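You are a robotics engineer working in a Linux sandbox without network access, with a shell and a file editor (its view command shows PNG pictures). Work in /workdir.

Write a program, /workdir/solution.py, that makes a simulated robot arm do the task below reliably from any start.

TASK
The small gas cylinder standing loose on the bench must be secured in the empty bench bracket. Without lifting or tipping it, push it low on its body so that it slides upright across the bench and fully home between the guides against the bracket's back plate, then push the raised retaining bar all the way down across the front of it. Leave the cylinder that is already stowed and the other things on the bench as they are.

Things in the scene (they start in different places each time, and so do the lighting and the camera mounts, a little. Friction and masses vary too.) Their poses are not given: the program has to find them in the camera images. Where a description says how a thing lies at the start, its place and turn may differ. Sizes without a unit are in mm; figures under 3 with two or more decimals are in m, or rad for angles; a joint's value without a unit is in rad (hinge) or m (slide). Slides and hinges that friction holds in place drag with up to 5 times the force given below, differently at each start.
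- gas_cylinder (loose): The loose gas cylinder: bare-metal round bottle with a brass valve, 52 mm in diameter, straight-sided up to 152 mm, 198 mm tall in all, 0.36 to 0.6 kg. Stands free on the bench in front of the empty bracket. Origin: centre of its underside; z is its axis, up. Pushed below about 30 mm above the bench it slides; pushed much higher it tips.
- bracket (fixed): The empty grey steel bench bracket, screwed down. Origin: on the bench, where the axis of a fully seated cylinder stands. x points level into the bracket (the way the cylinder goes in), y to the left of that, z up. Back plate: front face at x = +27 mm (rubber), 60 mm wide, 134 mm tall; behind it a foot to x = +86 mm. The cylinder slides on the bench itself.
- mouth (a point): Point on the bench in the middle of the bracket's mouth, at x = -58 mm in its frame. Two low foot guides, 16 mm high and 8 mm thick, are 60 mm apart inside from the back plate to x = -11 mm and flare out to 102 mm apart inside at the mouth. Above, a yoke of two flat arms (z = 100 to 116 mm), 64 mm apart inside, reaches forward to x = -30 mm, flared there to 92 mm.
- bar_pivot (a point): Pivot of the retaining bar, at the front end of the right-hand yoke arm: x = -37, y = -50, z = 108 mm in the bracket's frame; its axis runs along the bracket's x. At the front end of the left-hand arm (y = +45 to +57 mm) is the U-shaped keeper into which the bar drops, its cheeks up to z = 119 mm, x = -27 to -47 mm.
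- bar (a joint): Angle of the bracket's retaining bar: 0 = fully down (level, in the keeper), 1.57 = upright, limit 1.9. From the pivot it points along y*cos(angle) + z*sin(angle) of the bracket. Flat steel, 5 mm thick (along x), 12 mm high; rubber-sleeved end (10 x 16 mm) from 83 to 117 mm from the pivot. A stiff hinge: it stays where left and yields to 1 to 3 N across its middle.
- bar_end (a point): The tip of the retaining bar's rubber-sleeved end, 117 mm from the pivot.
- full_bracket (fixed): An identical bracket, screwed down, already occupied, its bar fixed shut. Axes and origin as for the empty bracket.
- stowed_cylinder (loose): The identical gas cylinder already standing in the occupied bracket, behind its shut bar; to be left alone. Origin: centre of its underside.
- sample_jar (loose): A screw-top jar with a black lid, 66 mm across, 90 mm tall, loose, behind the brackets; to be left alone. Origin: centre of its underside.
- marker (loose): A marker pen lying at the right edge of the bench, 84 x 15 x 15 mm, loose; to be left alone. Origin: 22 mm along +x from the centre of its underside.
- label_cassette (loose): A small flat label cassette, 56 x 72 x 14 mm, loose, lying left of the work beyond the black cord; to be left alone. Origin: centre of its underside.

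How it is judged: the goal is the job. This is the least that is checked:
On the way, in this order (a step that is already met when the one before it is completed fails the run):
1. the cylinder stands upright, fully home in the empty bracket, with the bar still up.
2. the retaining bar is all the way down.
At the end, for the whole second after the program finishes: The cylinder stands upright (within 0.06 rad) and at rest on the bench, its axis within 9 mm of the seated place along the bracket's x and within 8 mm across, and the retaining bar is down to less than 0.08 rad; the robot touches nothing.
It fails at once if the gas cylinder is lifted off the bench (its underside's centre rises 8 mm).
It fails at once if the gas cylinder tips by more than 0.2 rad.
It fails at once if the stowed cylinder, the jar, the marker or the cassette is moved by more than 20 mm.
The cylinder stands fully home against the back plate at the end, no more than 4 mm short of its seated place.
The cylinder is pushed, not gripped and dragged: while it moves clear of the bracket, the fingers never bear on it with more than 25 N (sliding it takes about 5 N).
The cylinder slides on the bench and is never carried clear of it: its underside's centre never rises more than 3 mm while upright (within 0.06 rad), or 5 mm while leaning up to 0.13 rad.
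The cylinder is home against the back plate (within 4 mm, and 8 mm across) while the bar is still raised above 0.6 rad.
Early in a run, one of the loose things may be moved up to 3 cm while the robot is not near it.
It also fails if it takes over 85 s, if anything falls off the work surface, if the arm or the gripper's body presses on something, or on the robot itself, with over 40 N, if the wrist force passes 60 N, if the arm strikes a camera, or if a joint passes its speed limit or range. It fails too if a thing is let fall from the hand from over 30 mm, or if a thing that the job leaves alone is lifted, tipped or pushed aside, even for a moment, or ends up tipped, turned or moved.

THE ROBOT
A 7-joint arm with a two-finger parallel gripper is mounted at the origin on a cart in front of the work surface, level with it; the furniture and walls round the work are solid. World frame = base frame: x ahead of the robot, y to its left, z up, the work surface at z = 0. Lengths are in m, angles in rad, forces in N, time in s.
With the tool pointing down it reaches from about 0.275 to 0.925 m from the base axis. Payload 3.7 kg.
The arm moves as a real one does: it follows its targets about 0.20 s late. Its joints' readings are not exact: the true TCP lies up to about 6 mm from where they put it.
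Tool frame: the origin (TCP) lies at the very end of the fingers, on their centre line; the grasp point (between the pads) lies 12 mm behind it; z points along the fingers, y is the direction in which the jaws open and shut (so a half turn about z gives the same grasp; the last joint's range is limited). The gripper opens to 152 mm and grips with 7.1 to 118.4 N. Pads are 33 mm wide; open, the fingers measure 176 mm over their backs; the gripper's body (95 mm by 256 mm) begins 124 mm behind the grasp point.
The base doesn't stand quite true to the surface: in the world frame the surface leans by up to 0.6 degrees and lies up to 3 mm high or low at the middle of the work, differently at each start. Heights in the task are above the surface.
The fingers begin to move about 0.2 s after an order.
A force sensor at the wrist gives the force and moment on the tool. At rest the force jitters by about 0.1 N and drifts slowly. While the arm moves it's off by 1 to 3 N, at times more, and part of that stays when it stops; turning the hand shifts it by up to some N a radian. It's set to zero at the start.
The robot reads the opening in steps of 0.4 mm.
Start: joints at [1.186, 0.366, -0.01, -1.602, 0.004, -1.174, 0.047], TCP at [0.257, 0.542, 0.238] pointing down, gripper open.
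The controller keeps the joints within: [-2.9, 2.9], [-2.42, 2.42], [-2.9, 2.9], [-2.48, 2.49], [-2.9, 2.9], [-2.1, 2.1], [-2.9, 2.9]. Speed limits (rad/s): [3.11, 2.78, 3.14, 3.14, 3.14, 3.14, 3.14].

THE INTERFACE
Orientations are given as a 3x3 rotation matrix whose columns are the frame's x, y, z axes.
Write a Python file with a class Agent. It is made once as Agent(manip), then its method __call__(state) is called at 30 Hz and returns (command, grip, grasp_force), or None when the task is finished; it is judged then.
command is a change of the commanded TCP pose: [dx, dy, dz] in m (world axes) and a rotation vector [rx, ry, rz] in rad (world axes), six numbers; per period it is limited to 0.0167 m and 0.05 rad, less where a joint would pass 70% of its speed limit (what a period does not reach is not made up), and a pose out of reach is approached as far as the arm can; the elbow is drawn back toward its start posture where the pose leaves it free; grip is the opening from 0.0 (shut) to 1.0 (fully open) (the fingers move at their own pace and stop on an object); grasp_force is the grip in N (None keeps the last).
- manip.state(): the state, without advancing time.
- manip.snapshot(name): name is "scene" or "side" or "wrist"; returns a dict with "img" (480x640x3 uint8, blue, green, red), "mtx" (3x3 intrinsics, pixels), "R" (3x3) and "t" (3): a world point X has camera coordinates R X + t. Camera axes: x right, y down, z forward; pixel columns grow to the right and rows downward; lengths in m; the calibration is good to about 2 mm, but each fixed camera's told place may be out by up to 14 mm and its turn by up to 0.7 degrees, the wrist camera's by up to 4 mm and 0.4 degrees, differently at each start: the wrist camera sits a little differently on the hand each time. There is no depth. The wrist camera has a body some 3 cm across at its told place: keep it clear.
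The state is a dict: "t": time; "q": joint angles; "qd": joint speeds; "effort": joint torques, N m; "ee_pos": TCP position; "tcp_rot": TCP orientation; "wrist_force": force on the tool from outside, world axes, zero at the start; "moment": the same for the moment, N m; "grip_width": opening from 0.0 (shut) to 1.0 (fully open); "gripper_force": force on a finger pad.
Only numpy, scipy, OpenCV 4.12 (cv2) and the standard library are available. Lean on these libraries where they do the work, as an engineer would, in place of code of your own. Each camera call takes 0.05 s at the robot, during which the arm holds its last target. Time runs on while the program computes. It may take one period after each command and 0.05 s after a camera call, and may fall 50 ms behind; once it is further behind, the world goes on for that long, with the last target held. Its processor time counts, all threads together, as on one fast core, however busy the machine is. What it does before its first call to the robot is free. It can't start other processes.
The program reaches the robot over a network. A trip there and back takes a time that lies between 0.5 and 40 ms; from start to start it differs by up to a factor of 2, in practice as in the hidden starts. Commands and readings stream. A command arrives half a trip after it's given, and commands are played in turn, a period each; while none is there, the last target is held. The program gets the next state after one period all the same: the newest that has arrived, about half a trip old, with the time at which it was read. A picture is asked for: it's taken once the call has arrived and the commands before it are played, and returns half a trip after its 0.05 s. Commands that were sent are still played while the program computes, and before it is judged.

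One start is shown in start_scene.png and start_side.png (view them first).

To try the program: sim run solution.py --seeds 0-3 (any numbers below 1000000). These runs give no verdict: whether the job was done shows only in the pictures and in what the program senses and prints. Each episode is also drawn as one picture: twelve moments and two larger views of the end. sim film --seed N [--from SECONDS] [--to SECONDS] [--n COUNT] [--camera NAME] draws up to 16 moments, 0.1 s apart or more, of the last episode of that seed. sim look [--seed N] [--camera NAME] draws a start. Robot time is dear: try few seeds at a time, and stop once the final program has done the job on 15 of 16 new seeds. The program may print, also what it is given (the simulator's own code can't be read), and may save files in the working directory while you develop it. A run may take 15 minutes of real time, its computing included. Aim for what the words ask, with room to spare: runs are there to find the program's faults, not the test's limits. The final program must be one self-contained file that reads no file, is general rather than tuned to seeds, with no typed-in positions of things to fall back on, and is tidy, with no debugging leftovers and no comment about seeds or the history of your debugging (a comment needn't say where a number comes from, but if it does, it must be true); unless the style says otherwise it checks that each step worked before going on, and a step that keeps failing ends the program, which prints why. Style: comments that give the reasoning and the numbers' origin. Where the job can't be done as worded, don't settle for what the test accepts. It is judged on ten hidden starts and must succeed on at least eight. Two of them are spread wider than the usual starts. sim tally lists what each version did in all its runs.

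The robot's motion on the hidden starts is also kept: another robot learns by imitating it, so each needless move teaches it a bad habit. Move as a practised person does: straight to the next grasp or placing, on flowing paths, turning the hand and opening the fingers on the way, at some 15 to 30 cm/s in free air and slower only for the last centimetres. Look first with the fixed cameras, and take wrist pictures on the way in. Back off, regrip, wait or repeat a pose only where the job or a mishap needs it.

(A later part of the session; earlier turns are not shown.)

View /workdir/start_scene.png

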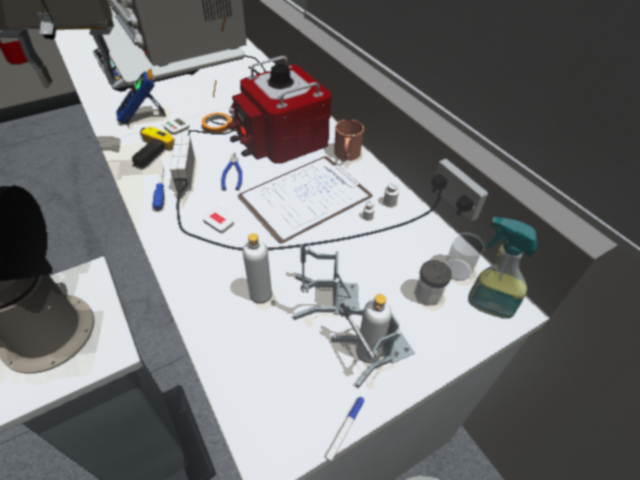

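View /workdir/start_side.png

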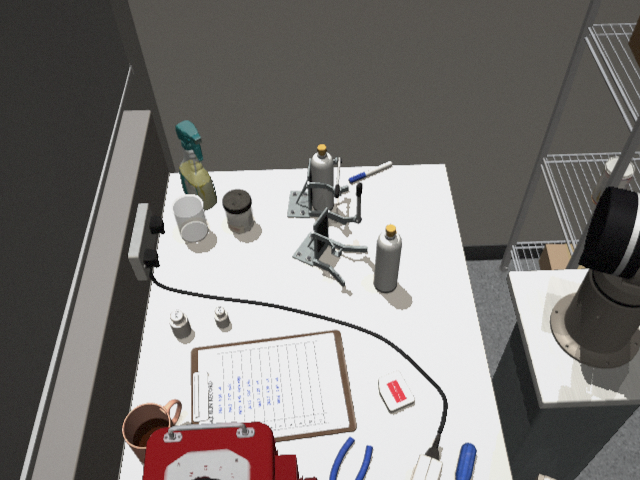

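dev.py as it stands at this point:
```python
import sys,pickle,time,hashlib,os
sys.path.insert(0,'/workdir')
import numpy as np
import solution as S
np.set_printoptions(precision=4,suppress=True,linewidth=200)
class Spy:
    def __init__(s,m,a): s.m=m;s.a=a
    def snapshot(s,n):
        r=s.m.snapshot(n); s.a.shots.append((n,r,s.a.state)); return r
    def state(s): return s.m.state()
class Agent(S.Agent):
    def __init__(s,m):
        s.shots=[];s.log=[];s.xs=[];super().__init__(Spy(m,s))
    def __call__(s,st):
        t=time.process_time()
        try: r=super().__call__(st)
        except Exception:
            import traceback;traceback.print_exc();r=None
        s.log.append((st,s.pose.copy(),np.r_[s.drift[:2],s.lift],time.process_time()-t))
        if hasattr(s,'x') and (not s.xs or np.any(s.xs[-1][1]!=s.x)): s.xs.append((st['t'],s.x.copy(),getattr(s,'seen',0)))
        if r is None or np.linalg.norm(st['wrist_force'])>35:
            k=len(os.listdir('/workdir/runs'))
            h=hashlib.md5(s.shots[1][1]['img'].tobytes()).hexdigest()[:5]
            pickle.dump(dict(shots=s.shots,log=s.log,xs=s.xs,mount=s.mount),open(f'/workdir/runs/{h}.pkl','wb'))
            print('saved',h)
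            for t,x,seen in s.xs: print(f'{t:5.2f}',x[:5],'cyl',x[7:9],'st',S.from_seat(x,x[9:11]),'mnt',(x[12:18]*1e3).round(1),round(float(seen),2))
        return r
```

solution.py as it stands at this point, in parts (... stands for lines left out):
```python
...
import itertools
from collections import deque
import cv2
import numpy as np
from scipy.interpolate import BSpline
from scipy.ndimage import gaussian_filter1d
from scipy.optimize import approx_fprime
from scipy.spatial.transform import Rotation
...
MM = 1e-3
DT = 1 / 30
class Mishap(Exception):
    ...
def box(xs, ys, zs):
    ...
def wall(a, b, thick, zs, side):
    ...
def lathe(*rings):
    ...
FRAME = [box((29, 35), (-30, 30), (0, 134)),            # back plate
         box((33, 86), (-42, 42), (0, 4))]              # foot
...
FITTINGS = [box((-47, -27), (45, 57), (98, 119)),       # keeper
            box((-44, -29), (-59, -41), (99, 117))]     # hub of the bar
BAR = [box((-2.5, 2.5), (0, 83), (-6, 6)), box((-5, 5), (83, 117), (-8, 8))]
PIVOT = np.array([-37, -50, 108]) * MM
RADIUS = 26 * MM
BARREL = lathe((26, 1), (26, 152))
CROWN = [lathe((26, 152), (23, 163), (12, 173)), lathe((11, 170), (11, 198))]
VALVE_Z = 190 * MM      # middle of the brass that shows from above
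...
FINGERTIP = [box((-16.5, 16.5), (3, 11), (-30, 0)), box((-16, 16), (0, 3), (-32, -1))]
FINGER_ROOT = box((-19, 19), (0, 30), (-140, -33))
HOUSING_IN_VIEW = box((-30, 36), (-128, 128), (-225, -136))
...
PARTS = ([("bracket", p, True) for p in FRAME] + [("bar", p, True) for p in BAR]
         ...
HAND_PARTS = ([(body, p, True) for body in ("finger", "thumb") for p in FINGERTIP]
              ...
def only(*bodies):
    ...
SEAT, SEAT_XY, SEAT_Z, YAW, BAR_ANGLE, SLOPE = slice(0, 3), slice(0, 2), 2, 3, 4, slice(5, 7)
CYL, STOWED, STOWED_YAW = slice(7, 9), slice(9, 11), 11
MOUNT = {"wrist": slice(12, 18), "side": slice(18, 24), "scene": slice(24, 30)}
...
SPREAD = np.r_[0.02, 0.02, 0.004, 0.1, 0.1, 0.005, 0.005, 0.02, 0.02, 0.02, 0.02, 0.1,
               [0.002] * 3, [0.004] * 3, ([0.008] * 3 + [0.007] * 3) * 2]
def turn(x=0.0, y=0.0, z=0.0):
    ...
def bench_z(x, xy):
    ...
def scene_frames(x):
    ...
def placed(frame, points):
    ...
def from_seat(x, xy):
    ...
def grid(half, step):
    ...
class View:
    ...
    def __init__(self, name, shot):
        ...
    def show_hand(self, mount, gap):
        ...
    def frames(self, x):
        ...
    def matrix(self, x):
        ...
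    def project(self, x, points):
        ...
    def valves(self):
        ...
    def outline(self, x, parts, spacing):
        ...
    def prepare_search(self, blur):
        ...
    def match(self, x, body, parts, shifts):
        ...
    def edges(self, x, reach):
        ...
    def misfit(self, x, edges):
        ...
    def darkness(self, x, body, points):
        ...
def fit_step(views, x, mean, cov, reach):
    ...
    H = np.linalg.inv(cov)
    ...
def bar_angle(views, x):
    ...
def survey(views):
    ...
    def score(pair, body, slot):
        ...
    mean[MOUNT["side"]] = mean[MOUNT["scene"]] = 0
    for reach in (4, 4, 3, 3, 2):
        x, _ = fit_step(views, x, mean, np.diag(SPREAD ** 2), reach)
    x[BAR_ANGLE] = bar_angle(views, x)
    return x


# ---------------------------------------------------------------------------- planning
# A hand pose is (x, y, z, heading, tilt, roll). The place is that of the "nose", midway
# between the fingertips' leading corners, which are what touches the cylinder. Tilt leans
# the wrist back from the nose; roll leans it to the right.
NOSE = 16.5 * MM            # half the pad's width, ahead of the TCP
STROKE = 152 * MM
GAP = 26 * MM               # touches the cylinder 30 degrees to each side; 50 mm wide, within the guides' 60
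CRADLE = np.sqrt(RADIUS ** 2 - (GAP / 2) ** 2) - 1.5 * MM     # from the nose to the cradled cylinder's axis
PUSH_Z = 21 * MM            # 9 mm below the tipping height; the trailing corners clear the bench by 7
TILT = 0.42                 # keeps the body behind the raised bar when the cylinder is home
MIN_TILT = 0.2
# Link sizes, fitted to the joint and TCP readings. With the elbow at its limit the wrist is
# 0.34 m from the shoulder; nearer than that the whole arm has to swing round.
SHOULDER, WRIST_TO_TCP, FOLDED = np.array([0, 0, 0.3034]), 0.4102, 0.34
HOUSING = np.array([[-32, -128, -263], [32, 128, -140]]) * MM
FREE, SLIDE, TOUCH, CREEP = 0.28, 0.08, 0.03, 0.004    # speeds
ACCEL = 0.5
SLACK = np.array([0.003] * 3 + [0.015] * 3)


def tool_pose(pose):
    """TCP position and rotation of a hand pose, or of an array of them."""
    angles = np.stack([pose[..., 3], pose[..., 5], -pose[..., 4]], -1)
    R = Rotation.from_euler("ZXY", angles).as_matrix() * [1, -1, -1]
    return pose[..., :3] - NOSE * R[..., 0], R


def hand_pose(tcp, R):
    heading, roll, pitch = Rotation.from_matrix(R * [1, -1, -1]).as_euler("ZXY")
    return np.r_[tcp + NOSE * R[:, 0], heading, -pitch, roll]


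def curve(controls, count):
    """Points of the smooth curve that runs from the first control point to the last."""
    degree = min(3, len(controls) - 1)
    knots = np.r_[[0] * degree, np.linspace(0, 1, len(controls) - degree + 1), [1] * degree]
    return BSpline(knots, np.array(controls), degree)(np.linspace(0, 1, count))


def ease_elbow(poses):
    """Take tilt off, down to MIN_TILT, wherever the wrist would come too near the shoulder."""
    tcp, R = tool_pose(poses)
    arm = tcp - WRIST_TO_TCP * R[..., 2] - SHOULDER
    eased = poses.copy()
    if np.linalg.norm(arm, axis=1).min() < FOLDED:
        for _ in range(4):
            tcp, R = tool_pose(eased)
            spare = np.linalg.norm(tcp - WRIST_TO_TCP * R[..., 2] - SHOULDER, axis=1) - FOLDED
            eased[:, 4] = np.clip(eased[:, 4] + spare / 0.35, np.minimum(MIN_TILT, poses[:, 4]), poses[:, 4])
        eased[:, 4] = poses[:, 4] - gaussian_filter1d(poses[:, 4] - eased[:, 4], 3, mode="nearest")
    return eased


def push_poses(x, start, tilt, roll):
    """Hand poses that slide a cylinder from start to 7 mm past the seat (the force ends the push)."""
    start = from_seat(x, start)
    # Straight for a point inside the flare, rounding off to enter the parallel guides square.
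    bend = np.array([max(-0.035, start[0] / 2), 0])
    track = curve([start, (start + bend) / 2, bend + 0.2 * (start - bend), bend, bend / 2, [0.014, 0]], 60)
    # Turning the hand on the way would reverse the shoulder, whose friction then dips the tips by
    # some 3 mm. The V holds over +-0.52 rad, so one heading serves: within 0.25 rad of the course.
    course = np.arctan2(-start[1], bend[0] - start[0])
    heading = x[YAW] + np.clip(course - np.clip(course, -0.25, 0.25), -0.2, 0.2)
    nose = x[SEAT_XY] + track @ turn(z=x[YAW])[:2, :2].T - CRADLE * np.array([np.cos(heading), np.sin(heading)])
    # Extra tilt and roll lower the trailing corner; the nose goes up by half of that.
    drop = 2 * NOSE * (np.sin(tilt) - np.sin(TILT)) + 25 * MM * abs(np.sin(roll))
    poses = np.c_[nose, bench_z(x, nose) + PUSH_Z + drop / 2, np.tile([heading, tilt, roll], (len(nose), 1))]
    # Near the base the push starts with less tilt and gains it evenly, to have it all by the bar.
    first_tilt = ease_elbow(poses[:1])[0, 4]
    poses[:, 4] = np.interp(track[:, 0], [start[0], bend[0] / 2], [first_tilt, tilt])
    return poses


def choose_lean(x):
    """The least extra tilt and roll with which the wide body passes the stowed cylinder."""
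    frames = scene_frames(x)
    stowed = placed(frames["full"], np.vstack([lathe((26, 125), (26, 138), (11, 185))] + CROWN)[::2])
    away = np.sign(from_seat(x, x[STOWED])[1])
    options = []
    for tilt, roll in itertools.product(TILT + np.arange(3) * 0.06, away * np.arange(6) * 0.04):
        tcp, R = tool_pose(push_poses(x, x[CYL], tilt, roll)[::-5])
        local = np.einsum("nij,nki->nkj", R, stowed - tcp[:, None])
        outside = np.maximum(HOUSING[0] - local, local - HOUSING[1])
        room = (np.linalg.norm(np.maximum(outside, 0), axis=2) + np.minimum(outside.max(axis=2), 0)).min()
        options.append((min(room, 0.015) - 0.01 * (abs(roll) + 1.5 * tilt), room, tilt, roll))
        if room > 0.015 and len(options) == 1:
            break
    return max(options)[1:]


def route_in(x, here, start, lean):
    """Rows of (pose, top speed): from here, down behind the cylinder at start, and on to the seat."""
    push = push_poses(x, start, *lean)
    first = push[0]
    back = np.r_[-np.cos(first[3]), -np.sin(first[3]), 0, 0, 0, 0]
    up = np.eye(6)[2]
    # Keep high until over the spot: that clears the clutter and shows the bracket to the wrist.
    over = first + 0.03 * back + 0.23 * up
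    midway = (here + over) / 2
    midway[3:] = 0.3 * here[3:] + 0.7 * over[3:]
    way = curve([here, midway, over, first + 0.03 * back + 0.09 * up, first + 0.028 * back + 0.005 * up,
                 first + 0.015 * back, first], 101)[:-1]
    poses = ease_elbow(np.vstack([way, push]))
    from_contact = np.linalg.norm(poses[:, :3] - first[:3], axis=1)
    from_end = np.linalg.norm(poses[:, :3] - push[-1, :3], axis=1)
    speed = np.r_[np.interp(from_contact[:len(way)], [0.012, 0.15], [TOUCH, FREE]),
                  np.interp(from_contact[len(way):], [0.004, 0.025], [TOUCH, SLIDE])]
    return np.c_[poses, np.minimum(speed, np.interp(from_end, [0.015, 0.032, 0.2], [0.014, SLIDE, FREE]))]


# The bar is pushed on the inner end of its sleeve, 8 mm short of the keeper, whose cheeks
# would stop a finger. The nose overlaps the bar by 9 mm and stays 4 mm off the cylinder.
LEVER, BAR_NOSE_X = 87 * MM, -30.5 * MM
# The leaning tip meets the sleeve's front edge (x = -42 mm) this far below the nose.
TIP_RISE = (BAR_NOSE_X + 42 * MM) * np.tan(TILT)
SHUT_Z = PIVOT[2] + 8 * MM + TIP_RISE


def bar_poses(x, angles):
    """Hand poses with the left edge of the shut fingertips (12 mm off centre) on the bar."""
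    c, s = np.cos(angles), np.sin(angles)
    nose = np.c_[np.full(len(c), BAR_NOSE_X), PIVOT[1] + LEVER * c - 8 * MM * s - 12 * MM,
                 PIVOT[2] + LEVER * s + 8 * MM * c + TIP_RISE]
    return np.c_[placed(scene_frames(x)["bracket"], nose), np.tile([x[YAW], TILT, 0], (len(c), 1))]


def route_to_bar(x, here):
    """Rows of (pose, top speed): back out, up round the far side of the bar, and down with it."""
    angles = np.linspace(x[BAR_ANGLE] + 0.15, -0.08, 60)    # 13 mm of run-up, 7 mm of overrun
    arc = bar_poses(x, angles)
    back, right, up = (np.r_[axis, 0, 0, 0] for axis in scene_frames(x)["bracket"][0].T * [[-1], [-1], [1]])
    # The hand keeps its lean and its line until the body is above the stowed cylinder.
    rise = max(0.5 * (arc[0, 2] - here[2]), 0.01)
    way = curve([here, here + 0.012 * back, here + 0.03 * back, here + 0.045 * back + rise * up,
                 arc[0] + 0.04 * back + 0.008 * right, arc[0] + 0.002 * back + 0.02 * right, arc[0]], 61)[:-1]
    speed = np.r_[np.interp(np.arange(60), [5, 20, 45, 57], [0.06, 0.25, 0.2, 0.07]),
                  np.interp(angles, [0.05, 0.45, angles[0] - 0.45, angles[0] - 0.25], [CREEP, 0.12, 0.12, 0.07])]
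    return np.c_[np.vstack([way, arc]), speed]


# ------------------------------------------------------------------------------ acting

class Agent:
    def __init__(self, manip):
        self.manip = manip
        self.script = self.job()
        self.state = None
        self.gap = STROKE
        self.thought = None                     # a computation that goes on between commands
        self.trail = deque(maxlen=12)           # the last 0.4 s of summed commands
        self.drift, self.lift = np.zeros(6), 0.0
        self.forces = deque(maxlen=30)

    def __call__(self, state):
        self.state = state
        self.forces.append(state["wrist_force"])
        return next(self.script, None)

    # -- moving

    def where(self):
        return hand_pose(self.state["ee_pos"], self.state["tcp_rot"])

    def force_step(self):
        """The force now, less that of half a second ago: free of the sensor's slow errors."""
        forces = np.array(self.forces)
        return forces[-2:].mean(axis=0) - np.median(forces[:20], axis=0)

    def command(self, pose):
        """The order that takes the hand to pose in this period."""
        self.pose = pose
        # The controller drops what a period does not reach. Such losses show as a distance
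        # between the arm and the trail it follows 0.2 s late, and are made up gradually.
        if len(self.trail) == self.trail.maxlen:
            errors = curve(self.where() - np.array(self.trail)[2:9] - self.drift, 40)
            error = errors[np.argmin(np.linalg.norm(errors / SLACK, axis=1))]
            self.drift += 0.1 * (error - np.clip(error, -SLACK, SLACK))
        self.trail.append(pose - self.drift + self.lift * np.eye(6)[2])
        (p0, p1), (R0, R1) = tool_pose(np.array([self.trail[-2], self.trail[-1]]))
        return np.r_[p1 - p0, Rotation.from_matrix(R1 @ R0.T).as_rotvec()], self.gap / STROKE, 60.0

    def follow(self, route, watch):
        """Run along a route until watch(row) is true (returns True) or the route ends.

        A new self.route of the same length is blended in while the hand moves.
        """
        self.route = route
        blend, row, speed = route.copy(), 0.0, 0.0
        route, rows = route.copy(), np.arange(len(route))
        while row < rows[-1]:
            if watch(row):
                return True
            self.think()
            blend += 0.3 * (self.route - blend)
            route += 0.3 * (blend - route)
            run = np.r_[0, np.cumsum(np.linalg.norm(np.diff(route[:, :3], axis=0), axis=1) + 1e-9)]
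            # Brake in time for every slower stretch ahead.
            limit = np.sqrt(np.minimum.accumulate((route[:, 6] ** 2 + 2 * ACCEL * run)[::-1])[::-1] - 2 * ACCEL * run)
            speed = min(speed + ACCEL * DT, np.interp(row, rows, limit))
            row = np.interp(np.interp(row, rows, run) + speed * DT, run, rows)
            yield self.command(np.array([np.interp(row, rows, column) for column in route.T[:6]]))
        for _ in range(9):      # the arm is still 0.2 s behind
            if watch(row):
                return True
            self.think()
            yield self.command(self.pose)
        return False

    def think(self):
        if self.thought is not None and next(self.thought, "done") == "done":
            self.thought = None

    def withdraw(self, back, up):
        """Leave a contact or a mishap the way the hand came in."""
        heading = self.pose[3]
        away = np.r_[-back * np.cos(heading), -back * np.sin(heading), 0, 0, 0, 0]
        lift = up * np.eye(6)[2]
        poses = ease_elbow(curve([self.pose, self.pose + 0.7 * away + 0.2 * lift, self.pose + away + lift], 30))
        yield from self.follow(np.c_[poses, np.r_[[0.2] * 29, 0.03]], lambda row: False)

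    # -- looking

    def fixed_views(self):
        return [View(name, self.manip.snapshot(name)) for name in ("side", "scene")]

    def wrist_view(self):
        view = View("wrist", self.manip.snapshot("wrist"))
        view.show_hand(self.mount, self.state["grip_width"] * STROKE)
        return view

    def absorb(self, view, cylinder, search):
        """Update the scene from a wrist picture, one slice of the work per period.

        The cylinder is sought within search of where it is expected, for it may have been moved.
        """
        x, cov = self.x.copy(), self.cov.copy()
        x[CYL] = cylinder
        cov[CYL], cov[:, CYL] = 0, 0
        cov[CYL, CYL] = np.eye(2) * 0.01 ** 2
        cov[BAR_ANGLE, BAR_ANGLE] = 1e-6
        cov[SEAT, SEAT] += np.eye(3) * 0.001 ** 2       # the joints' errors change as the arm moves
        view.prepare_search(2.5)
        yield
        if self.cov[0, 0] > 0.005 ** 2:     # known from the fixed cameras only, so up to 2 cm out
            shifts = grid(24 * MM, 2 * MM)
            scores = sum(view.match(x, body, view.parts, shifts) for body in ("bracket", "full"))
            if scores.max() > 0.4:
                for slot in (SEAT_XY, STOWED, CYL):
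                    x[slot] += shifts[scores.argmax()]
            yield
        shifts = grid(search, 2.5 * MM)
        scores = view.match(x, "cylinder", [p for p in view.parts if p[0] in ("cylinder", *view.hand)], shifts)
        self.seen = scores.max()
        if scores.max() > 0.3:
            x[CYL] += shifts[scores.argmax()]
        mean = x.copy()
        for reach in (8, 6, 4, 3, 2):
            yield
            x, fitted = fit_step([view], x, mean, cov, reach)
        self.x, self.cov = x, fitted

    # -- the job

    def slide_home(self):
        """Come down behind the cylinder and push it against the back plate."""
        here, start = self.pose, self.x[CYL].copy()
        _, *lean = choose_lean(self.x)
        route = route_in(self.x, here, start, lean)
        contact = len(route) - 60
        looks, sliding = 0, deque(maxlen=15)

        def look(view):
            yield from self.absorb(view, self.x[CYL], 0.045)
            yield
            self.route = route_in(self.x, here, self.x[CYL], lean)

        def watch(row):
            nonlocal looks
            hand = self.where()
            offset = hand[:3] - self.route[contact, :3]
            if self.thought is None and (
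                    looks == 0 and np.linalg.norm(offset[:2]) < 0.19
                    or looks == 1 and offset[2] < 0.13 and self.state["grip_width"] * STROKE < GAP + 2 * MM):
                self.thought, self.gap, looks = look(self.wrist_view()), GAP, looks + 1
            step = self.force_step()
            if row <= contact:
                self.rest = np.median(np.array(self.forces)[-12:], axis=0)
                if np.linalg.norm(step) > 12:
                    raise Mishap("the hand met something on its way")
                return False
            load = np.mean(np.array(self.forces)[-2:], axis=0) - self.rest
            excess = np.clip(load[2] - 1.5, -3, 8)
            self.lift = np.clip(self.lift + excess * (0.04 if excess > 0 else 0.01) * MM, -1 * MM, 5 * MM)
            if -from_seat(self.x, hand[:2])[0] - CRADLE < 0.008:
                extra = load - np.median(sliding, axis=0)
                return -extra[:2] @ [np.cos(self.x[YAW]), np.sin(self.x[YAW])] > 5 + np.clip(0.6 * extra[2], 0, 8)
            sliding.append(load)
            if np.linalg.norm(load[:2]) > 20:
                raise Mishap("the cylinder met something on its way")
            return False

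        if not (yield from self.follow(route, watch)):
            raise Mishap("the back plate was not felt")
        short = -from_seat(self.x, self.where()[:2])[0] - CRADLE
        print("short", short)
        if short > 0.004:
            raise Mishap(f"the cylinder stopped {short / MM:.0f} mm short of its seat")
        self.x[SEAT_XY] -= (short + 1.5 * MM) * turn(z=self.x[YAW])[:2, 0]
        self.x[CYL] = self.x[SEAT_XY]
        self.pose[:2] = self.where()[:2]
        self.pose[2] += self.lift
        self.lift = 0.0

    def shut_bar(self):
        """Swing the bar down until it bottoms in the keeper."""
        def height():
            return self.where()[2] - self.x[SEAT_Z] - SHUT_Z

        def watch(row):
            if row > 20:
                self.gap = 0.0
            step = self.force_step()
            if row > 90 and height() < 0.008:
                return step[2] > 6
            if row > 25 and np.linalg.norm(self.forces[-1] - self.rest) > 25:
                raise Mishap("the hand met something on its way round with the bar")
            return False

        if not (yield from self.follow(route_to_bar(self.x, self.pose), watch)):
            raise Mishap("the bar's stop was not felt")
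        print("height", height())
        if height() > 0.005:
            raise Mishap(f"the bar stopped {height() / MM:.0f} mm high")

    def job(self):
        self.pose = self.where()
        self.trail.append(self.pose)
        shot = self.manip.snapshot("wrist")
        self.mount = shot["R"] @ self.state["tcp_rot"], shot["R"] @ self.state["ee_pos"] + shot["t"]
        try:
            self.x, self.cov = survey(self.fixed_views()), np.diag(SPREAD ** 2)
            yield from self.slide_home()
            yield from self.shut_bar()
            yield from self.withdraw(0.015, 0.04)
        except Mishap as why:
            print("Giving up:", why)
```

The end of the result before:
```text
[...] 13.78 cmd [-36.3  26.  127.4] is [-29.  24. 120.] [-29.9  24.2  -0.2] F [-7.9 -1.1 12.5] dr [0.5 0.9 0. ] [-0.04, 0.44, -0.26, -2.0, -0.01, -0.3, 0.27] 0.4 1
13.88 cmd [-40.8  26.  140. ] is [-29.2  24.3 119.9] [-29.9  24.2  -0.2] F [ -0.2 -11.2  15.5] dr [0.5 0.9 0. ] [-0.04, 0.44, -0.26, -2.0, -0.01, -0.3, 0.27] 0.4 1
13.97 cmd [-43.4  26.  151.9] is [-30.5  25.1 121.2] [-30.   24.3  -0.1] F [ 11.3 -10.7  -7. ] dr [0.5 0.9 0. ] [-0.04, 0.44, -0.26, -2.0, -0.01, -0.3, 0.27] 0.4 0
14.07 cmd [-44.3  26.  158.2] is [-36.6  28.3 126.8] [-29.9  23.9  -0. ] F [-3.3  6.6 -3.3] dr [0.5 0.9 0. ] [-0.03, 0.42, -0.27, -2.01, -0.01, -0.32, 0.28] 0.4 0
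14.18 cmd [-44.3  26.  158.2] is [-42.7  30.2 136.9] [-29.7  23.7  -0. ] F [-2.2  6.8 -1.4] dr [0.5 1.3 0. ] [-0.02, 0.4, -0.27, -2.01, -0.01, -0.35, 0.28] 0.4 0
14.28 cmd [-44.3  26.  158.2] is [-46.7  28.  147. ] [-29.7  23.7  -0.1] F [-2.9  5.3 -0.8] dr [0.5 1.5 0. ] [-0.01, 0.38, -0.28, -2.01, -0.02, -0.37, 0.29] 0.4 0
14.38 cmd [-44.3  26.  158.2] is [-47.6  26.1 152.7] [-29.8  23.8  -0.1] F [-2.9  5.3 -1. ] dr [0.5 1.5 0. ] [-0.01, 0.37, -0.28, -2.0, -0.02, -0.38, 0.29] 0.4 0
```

```bash
cd /workdir; sim film --seed 4 --from 9.6 --to 14.4 --n 16 --camera wrist
```

View /workdir/pics/film_21_4.png

```text
picture: /workdir/pics/part_0_4.png
```

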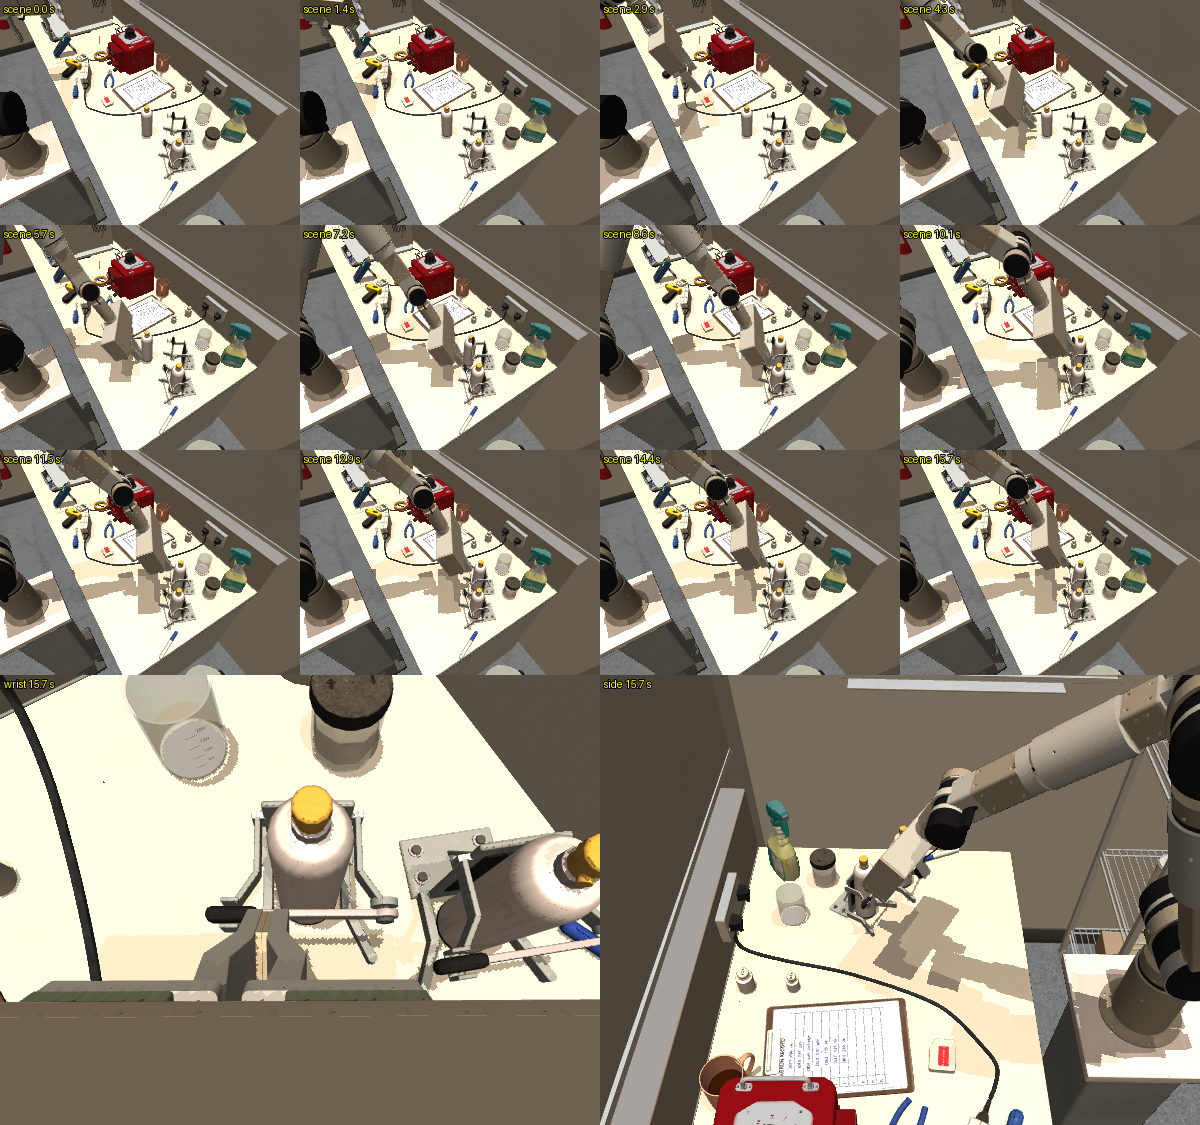

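View /workdir/pics/part_0_4.png

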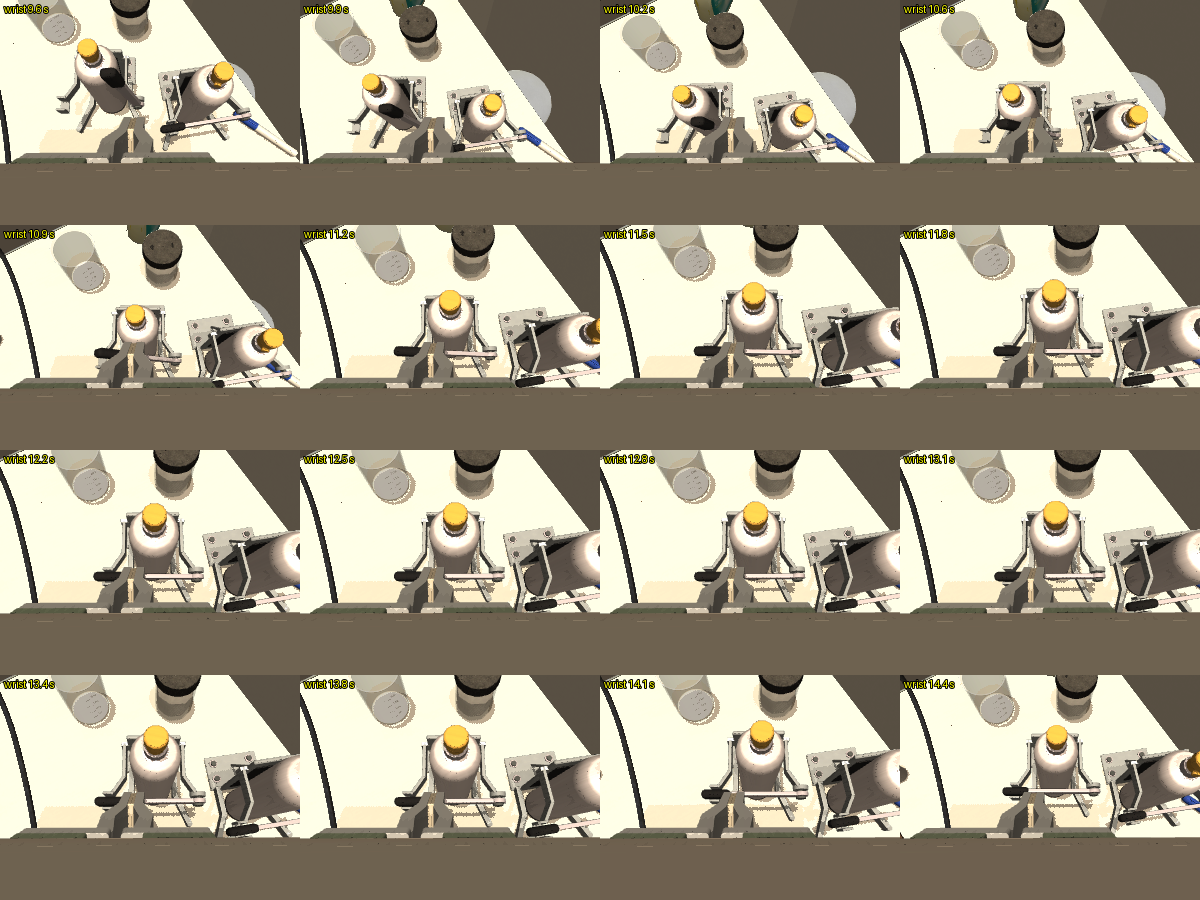

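```bash
cd /workdir; python3 - <<'E'
s=open('solution.py').read()
a=s.index('# ---------------------------------------------------------------------------- planning')
s=s[:a]+'''# ---------------------------------------------------------------------------- planning
# A hand pose is (x, y, z, heading, tilt, roll). The place is that of the "nose", midway
# between the fingertips' leading corners, which are what touches the cylinder. Tilt leans
# the wrist back from the nose; roll leans it to the right. A route is a table of poses with
# a seventh column, the top speed.
UP = np.eye(6)[2]
NOSE = 16.5 * MM        # half the pad's width, ahead of the TCP
STROKE = 152 * MM
GAP = 26 * MM           # meets the cylinder 30 degrees to each side; 50 mm wide, within the guides' 60
# From the nose to the cradled cylinder's axis; the pads touch 1.5 mm later than sharp corners would.
CRADLE = np.sqrt(RADIUS ** 2 - (GAP / 2) ** 2) - 1.5 * MM
PUSH_Z = 21 * MM        # 9 mm below the tipping height; the trailing corners clear the bench by 7
TILT = 0.42             # keeps the body behind the raised bar when the cylinder is home
MIN_TILT = 0.2          # keeps the body off the cylinder's shoulder
# Link sizes, fitted to the joint and TCP readings. With the elbow at its limit the wrist is
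# 0.34 m from the shoulder; to come nearer than that the whole arm has to swing round.
SHOULDER, WRIST_TO_TCP, FOLDED = np.array([0, 0, 0.3034]), 0.4102, 0.34
HOUSING = np.array([[-32, -128, -263], [32, 128, -136]]) * MM
FREE, SLIDE, SWEEP, TOUCH = 0.28, 0.08, 0.12, 0.03      # speeds
# A stop is felt 0.2 s late. The arm gives about 3 N per mm forward and up to 40 downward, so
# these speeds keep the force near 20 N.
SEATING, PRESSING = 0.014, 0.007
ACCEL = 0.5
APPROACH_ROWS, PUSH_ROWS, RISE_ROWS = 100, 60, 60
# The bar is pushed on the inner end of its sleeve, 8 mm short of the keeper, whose cheeks
# would stop a finger. The nose overlaps the sleeve by 10 mm and stays 6 mm off the cylinder.
LEVER, BAR_NOSE_X = 87 * MM, -32 * MM
TIP_RISE = (BAR_NOSE_X + 42 * MM) * np.tan(TILT)    # the nose above the sleeve's front edge (x = -42 mm)
SHUT_Z = PIVOT[2] + 8 * MM + TIP_RISE


def tool_pose(pose):
    """TCP position and rotation of a hand pose, or of an array of them."""
    angles = np.stack([pose[..., 3], pose[..., 5], -pose[..., 4]], -1)
    R = Rotation.from_euler("ZXY", angles).as_matrix() * [1, -1, -1]
    return pose[..., :3] - NOSE * R[..., 0], R


def hand_pose(tcp, R):
    heading, roll, pitch = Rotation.from_matrix(R * [1, -1, -1]).as_euler("ZXY")
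    return np.r_[tcp + NOSE * R[:, 0], heading, -pitch, roll]


def toward(heading):
    """A level unit step, as a change of hand pose."""
    return np.r_[np.cos(heading), np.sin(heading), 0, 0, 0, 0]


def curve(controls, count):
    """Points of the smooth curve that runs from the first control point to the last."""
    degree = min(3, len(controls) - 1)
    knots = np.r_[[0] * degree, np.linspace(0, 1, len(controls) - degree + 1), [1] * degree]
    return BSpline(knots, np.array(controls), degree)(np.linspace(0, 1, count))


def ease_elbow(poses):
    """Take tilt off, down to MIN_TILT, wherever the wrist would come too near the shoulder."""
    eased, wanted = poses.copy(), poses[:, 4]
    for _ in range(4):
        tcp, R = tool_pose(eased)
        spare = np.linalg.norm(tcp - WRIST_TO_TCP * R[..., 2] - SHOULDER, axis=1) - FOLDED
        eased[:, 4] = np.clip(eased[:, 4] + spare / WRIST_TO_TCP, np.minimum(MIN_TILT, wanted), wanted)
    eased[:, 4] = wanted - gaussian_filter1d(wanted - eased[:, 4], 3, mode="nearest")
    return eased


def push_poses(x, tilt, roll):
    """Hand poses that slide the cylinder home. They run on 14 mm, for the force ends the push."""
    start = np.minimum(from_seat(x, x[CYL]), [-2 * MM, np.inf])
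    # Straight for a point inside the flare, rounding off to enter the parallel guides square.
    bend = np.array([max(-0.035, start[0] / 2), 0])
    track = curve([start, (start + bend) / 2, bend + 0.2 * (start - bend), bend, bend / 2, [0.014, 0]], PUSH_ROWS)
    # Turning the hand on the way would reverse the shoulder, whose friction then dips the tips by
    # some 3 mm. The V holds over +-0.52 rad, so one heading serves: within 0.25 rad of the course
    # if that leaves it within 0.2 of the bracket's, at which the tips still fit between the guides.
    course = np.arctan2(-start[1], max(bend[0] - start[0], 0.03))
    heading = x[YAW] + np.clip(course - np.clip(course, -0.25, 0.25), -0.2, 0.2)
    nose = x[SEAT_XY] + track @ turn(z=x[YAW])[:2, :2].T - CRADLE * toward(heading)[:2]
    # Extra tilt and roll lower the trailing corner; the nose goes up by half of that.
    drop = 2 * NOSE * (np.sin(tilt) - np.sin(TILT)) + 25 * MM * abs(np.sin(roll))
    poses = np.c_[nose, bench_z(x, nose) + PUSH_Z + drop / 2, np.tile([heading, tilt, roll], (PUSH_ROWS, 1))]
    # Near the base the push starts with less tilt and gains it evenly, to have it all by the bar.
    poses[:, 4] = np.interp(track[:, 0], [start[0], bend[0] / 2], [ease_elbow(poses[:1])[0, 4], tilt])
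    return poses


def choose_lean(x):
    """The least tilt and roll with which the wide body passes the stowed cylinder 15 mm off."""
    stowed = placed(scene_frames(x)["full"], np.vstack([lathe((26, 125), (26, 138), (11, 185))] + CROWN)[::2])
    away = np.sign(from_seat(x, x[STOWED])[1])
    options = []
    for tilt, roll in itertools.product(TILT + np.arange(3) * 0.06, away * np.arange(6) * 0.04):
        tcp, R = tool_pose(push_poses(x, tilt, roll)[::-5])
        local = (stowed - tcp[:, None]) @ R
        outside = np.maximum(HOUSING[0] - local, local - HOUSING[1])
        room = (np.linalg.norm(np.maximum(outside, 0), axis=2) + np.minimum(outside.max(axis=2), 0)).min()
        options.append((min(room, 0.015) - 0.01 * (abs(roll) + 1.5 * tilt), tilt, roll))
    return max(options)[1:]


def route_in(x, here, lean):
    """From here, down behind the cylinder, and on with it to the seat."""
    push = push_poses(x, *lean)
    first, back = push[0], -toward(push[0, 3])
    # Keep high until over the spot: that clears the clutter and shows the bracket to the wrist.
    over = first + 0.03 * back + 0.23 * UP
    over[4] = lean[0]
    midway = (here + over) / 2
    midway[3:] = 0.3 * here[3:] + 0.7 * over[3:]
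    way = ease_elbow(curve([here, midway, over, first + 0.03 * back + 0.09 * UP, first + 0.028 * back,
                            first + 0.015 * back, first], APPROACH_ROWS + 1)[:-1])
    poses = np.vstack([way, push])
    from_contact = np.linalg.norm(poses[:, :3] - first[:3], axis=1)
    from_end = np.linalg.norm(poses[:, :3] - push[-1, :3], axis=1)
    speed = np.r_[np.interp(from_contact[:APPROACH_ROWS], [0.012, 0.15], [TOUCH, FREE]),
                  np.interp(from_contact[APPROACH_ROWS:], [0.004, 0.025], [TOUCH, SLIDE])]
    return np.c_[poses, np.minimum(speed, np.interp(from_end, [0.015, 0.032, 0.2], [SEATING, SLIDE, FREE]))]


def route_to_bar(x, here):
    """Back out, up round the far side of the bar, and down with it along its arc."""
    angles = np.linspace(x[BAR_ANGLE] + 0.15, -0.11, 90)    # 13 mm of run-up, 10 mm of overrun
    c, s = np.cos(angles), np.sin(angles)
    # The left edge of the shut tips, 12 mm off centre, rides on the sleeve, 8 mm off the bar's axis.
    nose = np.c_[np.full(len(c), BAR_NOSE_X), PIVOT[1] + LEVER * c - 8 * MM * s - 12 * MM,
                 PIVOT[2] + LEVER * s + 8 * MM * c + TIP_RISE]
    arc = np.c_[placed(scene_frames(x)["bracket"], nose), np.tile([x[YAW], TILT, 0], (len(c), 1))]
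    back, right = -toward(x[YAW]), toward(x[YAW] - np.pi / 2)
    # Level at first, or the pads would lift the cylinder's edge. The hand then keeps its lean
    # and its line until the body is above the stowed cylinder.
    rise = max(0.5 * (arc[0, 2] - here[2]), 0)
    way = curve([here, here + 0.012 * back, here + 0.03 * back, here + 0.045 * back + rise * UP,
                 arc[0] + 0.04 * back + 0.008 * right, arc[0] + 0.002 * back + 0.02 * right, arc[0]], RISE_ROWS + 1)
    sweep = np.minimum(np.interp(angles[0] - angles, [0.25, 0.45], [0.07, SWEEP]),
                       np.interp(angles, [0.02, 0.35], [PRESSING, SWEEP]))
    rising = np.interp(np.arange(RISE_ROWS), [5, 20, 45, 57], [0.06, 0.25, 0.2, 0.07])
    return np.c_[np.vstack([way[:-1], arc]), np.r_[rising, sweep]]


# ------------------------------------------------------------------------------ acting
SLACK = np.array([0.003] * 3 + [0.015] * 3)     # how far joint friction alone puts the hand off its path
TRIES = 3


class Agent:
    def __init__(self, manip):
        self.manip = manip
        self.script = self.job()
        self.state = None
        self.mount = None                   # the tool's told pose in the wrist camera's axes
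        self.x, self.cov = None, np.diag(SPREAD ** 2)
        self.thought = None                 # a computation that goes on between commands
        self.route, self.pose, self.gap = None, None, STROKE
        self.trail = deque(maxlen=12)       # the last 0.4 s of summed commands
        self.drift = np.zeros(6)            # what the controller has dropped of them
        self.lift = 0.0                     # given in height to relieve the cylinder
        self.forces = deque(maxlen=30)
        self.rest = np.zeros(3)             # the force reading just before the first contact

    def __call__(self, state):
        self.state = state
        self.forces.append(state["wrist_force"])
        return next(self.script, None)

    # -- feeling

    def where(self):
        return hand_pose(self.state["ee_pos"], self.state["tcp_rot"])

    def force(self):
        return np.mean(np.array(self.forces)[-2:], axis=0)

    def force_step(self):
        """The force now, less that of half a second ago: free of the sensor's slow errors."""
        return self.force() - np.median(np.array(self.forces)[:20], axis=0)

    # -- moving

    def command(self, pose):
        """The order that takes the hand to pose in this period."""
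        self.pose = pose
        # The controller drops what a period does not reach. Such losses show as a distance
        # between the arm and the trail it follows 0.2 s late, and are made up gradually.
        if len(self.trail) == self.trail.maxlen:
            errors = curve(self.where() - np.array(self.trail)[2:9] - self.drift, 40)
            error = errors[np.argmin(np.linalg.norm(errors / SLACK, axis=1))]
            self.drift += 0.1 * (error - np.clip(error, -SLACK, SLACK))
        self.trail.append(pose - self.drift + self.lift * UP)
        (p0, p1), (R0, R1) = tool_pose(np.array([self.trail[-2], self.trail[-1]]))
        # 60 N of grip keeps the cylinder from wedging the fingers apart.
        return np.r_[p1 - p0, Rotation.from_matrix(R1 @ R0.T).as_rotvec()], self.gap / STROKE, 60.0

    def follow(self, route, watch=lambda row: False):
        """Run along a route until watch(row) is true (returns True) or the route ends.

        A new self.route of the same length is blended in while the hand moves.
        """
        self.route, blend, route = route, route.copy(), route.copy()
        rows, row, speed = np.arange(len(route)), 0.0, 0.0
        lag = 8     # periods by which the arm ends after its orders
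        while lag:
            if watch(row):
                return True
            if self.thought is not None and next(self.thought, "done") == "done":
                self.thought = None
            blend += 0.3 * (self.route - blend)
            route += 0.3 * (blend - route)
            run = np.r_[0, np.cumsum(np.linalg.norm(np.diff(route[:, :3], axis=0), axis=1) + 1e-9)]
            # Brake in time for every slower stretch ahead.
            room = np.minimum.accumulate((route[:, 6] ** 2 + 2 * ACCEL * run)[::-1])[::-1] - 2 * ACCEL * run
            speed = min(speed + ACCEL * DT, np.interp(row, rows, np.sqrt(room)))
            row = np.interp(np.interp(row, rows, run) + speed * DT, run, rows)
            lag -= row >= rows[-1]
            yield self.command(np.array([np.interp(row, rows, column) for column in route.T[:6]]))
        return False

    def halt(self):
        """Take back the travel that was ordered but not yet made, so that a contact stops growing."""
        self.pose = np.r_[self.where()[:3], self.pose[3:]]
        self.lift, self.thought = 0.0, None

    def withdraw(self, first, whole):
        """Leave a contact: set off along first and end up moved by whole."""
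        poses = ease_elbow(curve([self.pose, self.pose + first, self.pose + whole], 30))
        yield from self.follow(np.c_[poses, np.r_[[0.2] * 29, TOUCH]])

    # -- looking

    def wrist_view(self):
        view = View("wrist", self.manip.snapshot("wrist"))
        view.show_hand(self.mount, self.state["grip_width"] * STROKE)
        return view

    def absorb(self, view):
        """Update the scene from a wrist picture, a slice of the work per period.

        Returns whether the cylinder was in it.
        """
        x, cov = self.x.copy(), self.cov.copy()
        cov[CYL], cov[:, CYL] = 0, 0                # it may have been moved since the last look
        cov[CYL, CYL] = np.eye(2) * 0.01 ** 2
        cov[BAR_ANGLE, BAR_ANGLE] = 1e-6            # the fixed cameras see the bar better
        cov[SEAT, SEAT] += np.eye(3) * MM ** 2      # the joints' errors change as the arm moves
        view.prepare_search(2.5)
        yield
        if self.cov[0, 0] > 0.005 ** 2:             # known from the fixed cameras only: up to 2 cm out
            shifts = grid(24 * MM, 2 * MM)
            scores = sum(view.match(x, body, view.parts, shifts) for body in ("bracket", "full"))
            if scores.max() > 0.4:
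                for slot in (SEAT_XY, STOWED, CYL):
                    x[slot] += shifts[scores.argmax()]
            yield
        shifts = grid(50 * MM, 2.5 * MM)
        scores = view.match(x, "cylinder", only("cylinder") + HAND_PARTS, shifts)
        self.seen = scores.max()
        if scores.max() < 0.3:                      # a cylinder scores about 0.6
            return False
        x[CYL] += shifts[scores.argmax()]
        mean = x.copy()
        for reach in (8, 6, 4, 3, 2):
            yield
            x, fitted = fit_step([view], x, mean, cov, reach)
        self.x, self.cov = x, fitted
        return True

    # -- the job

    def slide_home(self):
        """Come down behind the cylinder and push it against the back plate."""
        here, lean = self.pose, choose_lean(self.x)
        looks, sliding = 0, deque([np.zeros(3)], maxlen=15)

        def short():
            return -from_seat(self.x, self.where()[:2])[0] - CRADLE

        def look(view, last):
            nonlocal lean
            if (yield from self.absorb(view)):
                if not last:
                    yield
                    lean = choose_lean(self.x)
                yield
                self.route = route_in(self.x, here, lean)
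            elif last:
                raise Mishap("the wrist camera does not find the cylinder")

        def watch_approach():
            # One picture while the fingers are wide open, which fixes the camera's distance from
            # them, and a closer one once they stand still at their gap.
            nonlocal looks
            offset = self.where()[:3] - self.route[APPROACH_ROWS, :3]
            due = (np.linalg.norm(offset[:2]) < 0.19,
                   offset[2] < 0.13 and self.state["grip_width"] * STROKE < GAP + 2 * MM, False)
            if self.thought is None and due[looks]:
                self.thought, self.gap, looks = look(self.wrist_view(), looks == 1), GAP, looks + 1
            self.rest = np.median(np.array(self.forces)[-12:], axis=0)
            if np.linalg.norm(self.force_step()) > 12:
                raise Mishap("the hand met something on its way to the cylinder")

        def watch(row):
            if row <= APPROACH_ROWS:
                return watch_approach()
            self.x[CYL] = self.where()[:2] + CRADLE * toward(self.pose[3])[:2]
            load = self.force() - self.rest
            # The pads cling: tips that sink wedge the cylinder against the bench, and tips that
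            # rise lift its edge. Giving way in height holds the downward press near 1.5 N.
            excess = np.clip(load[2] - 1.5, -3, 8)
            self.lift = np.clip(self.lift + excess * (0.04 if excess > 0 else 0.01) * MM, -1 * MM, 5 * MM)
            if short() < 0.008:
                # The plate shows as more force than the sliding took, beyond what pressing down explains.
                extra = load - np.median(sliding, axis=0)
                return -extra @ toward(self.x[YAW])[:3] > 5 + np.clip(0.6 * extra[2], 0, 8)
            sliding.append(load)
            if np.linalg.norm(load[:2]) > 18:       # sliding takes about 5 N; 25 N is too much
                raise Mishap("the cylinder met something on its way")
            return False

        if not (yield from self.follow(route_in(self.x, here, lean), watch)):
            raise Mishap("the back plate was not felt")
        print("short", short(), lean)
        if short() > 0.003:
            raise Mishap(f"the cylinder stopped {short() / MM:.0f} mm short of its seat")
        # The touch places the bracket better than the pictures did. Pressed against the plate
        # (x = 27 mm, less its radius and a little give) the cylinder's axis is at 1.5 mm.
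        self.x[SEAT_XY] -= (short() + 1.5 * MM) * toward(self.x[YAW])[:2]
        self.x[CYL] = self.x[SEAT_XY]
        self.halt()

    def back_off_cylinder(self):
        back = -toward(self.pose[3])
        yield from self.withdraw(0.05 * back, 0.035 * back + max(0.16 - self.pose[2], 0) * UP)

    def shut_bar(self):
        """Swing the bar down until it bottoms in the keeper."""
        def height():
            return self.where()[2] - self.x[SEAT_Z] - SHUT_Z

        def watch(row):
            if row < 25:        # still leaving the cylinder
                return False
            self.gap = 0.0
            if row > RISE_ROWS and height() < 0.004 and self.force_step()[2] > 6:
                return True
            # The hinge drags with up to 10 N at the sleeve (15 N at its middle).
            if (self.force() - self.rest)[2] > 17 or np.linalg.norm(self.force() - self.rest) > 28:
                raise Mishap(f"the hand was stopped {height() / MM:.0f} mm above the shut bar's height")
            return False

        if not (yield from self.follow(route_to_bar(self.x, self.pose), watch)):
            raise Mishap("the bar's stop was not felt")
        print("height", height())
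        self.halt()
        yield from self.back_off_bar()
        print("bar", self.x[BAR_ANGLE])
        if self.x[BAR_ANGLE] > 0.3:     # from above, the picture tells only a gross miss
            raise Mishap("the bar is seen to be still up")

    def back_off_bar(self):
        yield from self.withdraw(0.03 * UP, 0.045 * UP - 0.025 * toward(self.pose[3]))
        view = self.wrist_view()
        view.prepare_search(2.5)
        self.x[BAR_ANGLE] = bar_angle([view], self.x)

    def persist(self, step, back_off):
        """Do a step; after a mishap get clear and try again, TRIES times in all."""
        for left in reversed(range(TRIES)):
            try:
                return (yield from step())
            except Mishap as why:
                self.halt()
                yield from back_off()
                if not left:
                    raise
                print("Trying again:", why)

    def job(self):
        self.pose = self.where()
        self.trail.append(self.pose)
        shot = self.manip.snapshot("wrist")
        self.mount = shot["R"] @ self.state["tcp_rot"], shot["R"] @ self.state["ee_pos"] + shot["t"]
        try:
            self.x = survey([View(name, self.manip.snapshot(name)) for name in ("side", "scene")])
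            yield from self.persist(self.slide_home, self.back_off_cylinder)
            yield from self.persist(self.shut_bar, self.back_off_bar)
            print("Done: the cylinder is home and the bar is down.")
        except Mishap as why:
            print("Giving up:", why)
'''
open('solution.py','w').write(s)
s=open('dev.py').read()
s=s.replace("if hasattr(s,'x') and (not s.xs or np.any(s.xs[-1][1]!=s.x))","if s.x is not None and (not s.xs or np.any(s.xs[-1][1][:7]!=s.x[:7]))")
open('dev.py','w').write(s)
E
cat > exp2.py <<'E'
import sys
sys.path.insert(0,'/workdir')
import dev, numpy as np
from solution import *
class Agent(dev.Agent):
    def shut_bar(s):
        f=toward(s.x[YAW]);p=s.pose-0.07*f+.008*UP;p[3:]=s.x[YAW],0,0
        P=curve([s.pose,s.pose-.07*f,p],30);yield from s.follow(np.c_[P,[.06]*30])
        for _ in range(10): yield s.command(s.pose)
        f0=np.mean(list(s.forces)[-8:],0);rec=[]
        def w(r):
            rec.append((from_seat(s.x,s.where()[:2])[0]*1e3,-(s.force()-f0)@f[:3]));return rec[-1][1]>5
        P=curve([p,p+.055*f],30);yield from s.follow(np.c_[P,[.01]*30],w)
        print('half thickness if sleeve',-42-rec[-1][0]+16.5,np.round(rec[-20:],1).T)
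        s.halt();yield from s.withdraw(-.01*f,-.02*f)
E
sim run exp2.py --seeds 2
```

```text
seed 2: ran (15.46 s, 0.32 s of it while the program computed)
  peaks (forces smoothed over 0.04 s; joint_speed as a share of its limit): {'wrist_N': 16.67, 'joint_speed': 0.48}
  printed:
    short -0.001777227849359797 (np.float64(0.42), np.float64(-0.0))
    half thickness if sleeve 28.993392249127915 [[-59.5 -59.3 -58.9 -58.5 -58.2 -57.9 -57.5 -57.2 -56.9 -56.5 -56.2 -55.9 -55.5 -55.2 -54.9 -54.6 -54.3 -54.4 -54.4 -54.5]
     [  0.3   0.1  -0.1  -0.1  -0.    0.    0.2   0.2   0.1   0.2   0.3   0.4   0.4   0.2   0.1   0.1   1.2   3.    4.8   6.9]]
    Done: the cylinder is home and the bar is down.
    saved b6716
     0.00 [ 0.6067 -0.2017 -0.0007 -0.5073  1.3   ] cyl [ 0.4761 -0.1345] st [ 0.0683 -0.1485] mnt [0. 0. 0. 0. 0. 0.] 0.0
     3.22 [ 0.6043 -0.2138 -0.0021 -0.5362  1.3   ] cyl [ 0.4734 -0.1461] st [ 0.0749 -0.1469] mnt [ 1.6  2.7  0.9 -3.5  2.4  2.4] 0.65
     4.13 [ 0.6046 -0.2103 -0.0036 -0.519   1.3   ] cyl [ 0.4722 -0.1428] st [ 0.0724 -0.1491] mnt [ 0.1  2.7  0.7 -3.5  8.1  2.8] 0.59
     8.10 [ 0.6048 -0.2104 -0.0036 -0.519   1.3   ] cyl [ 0.6048 -0.2104] st [ 0.0721 -0.1491] mnt [ 0.1  2.7  0.7 -3.5  8.1  2.8] 0.59
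seed 2 drawn, picture: /workdir/pics/film_22_2.png
1 run
```

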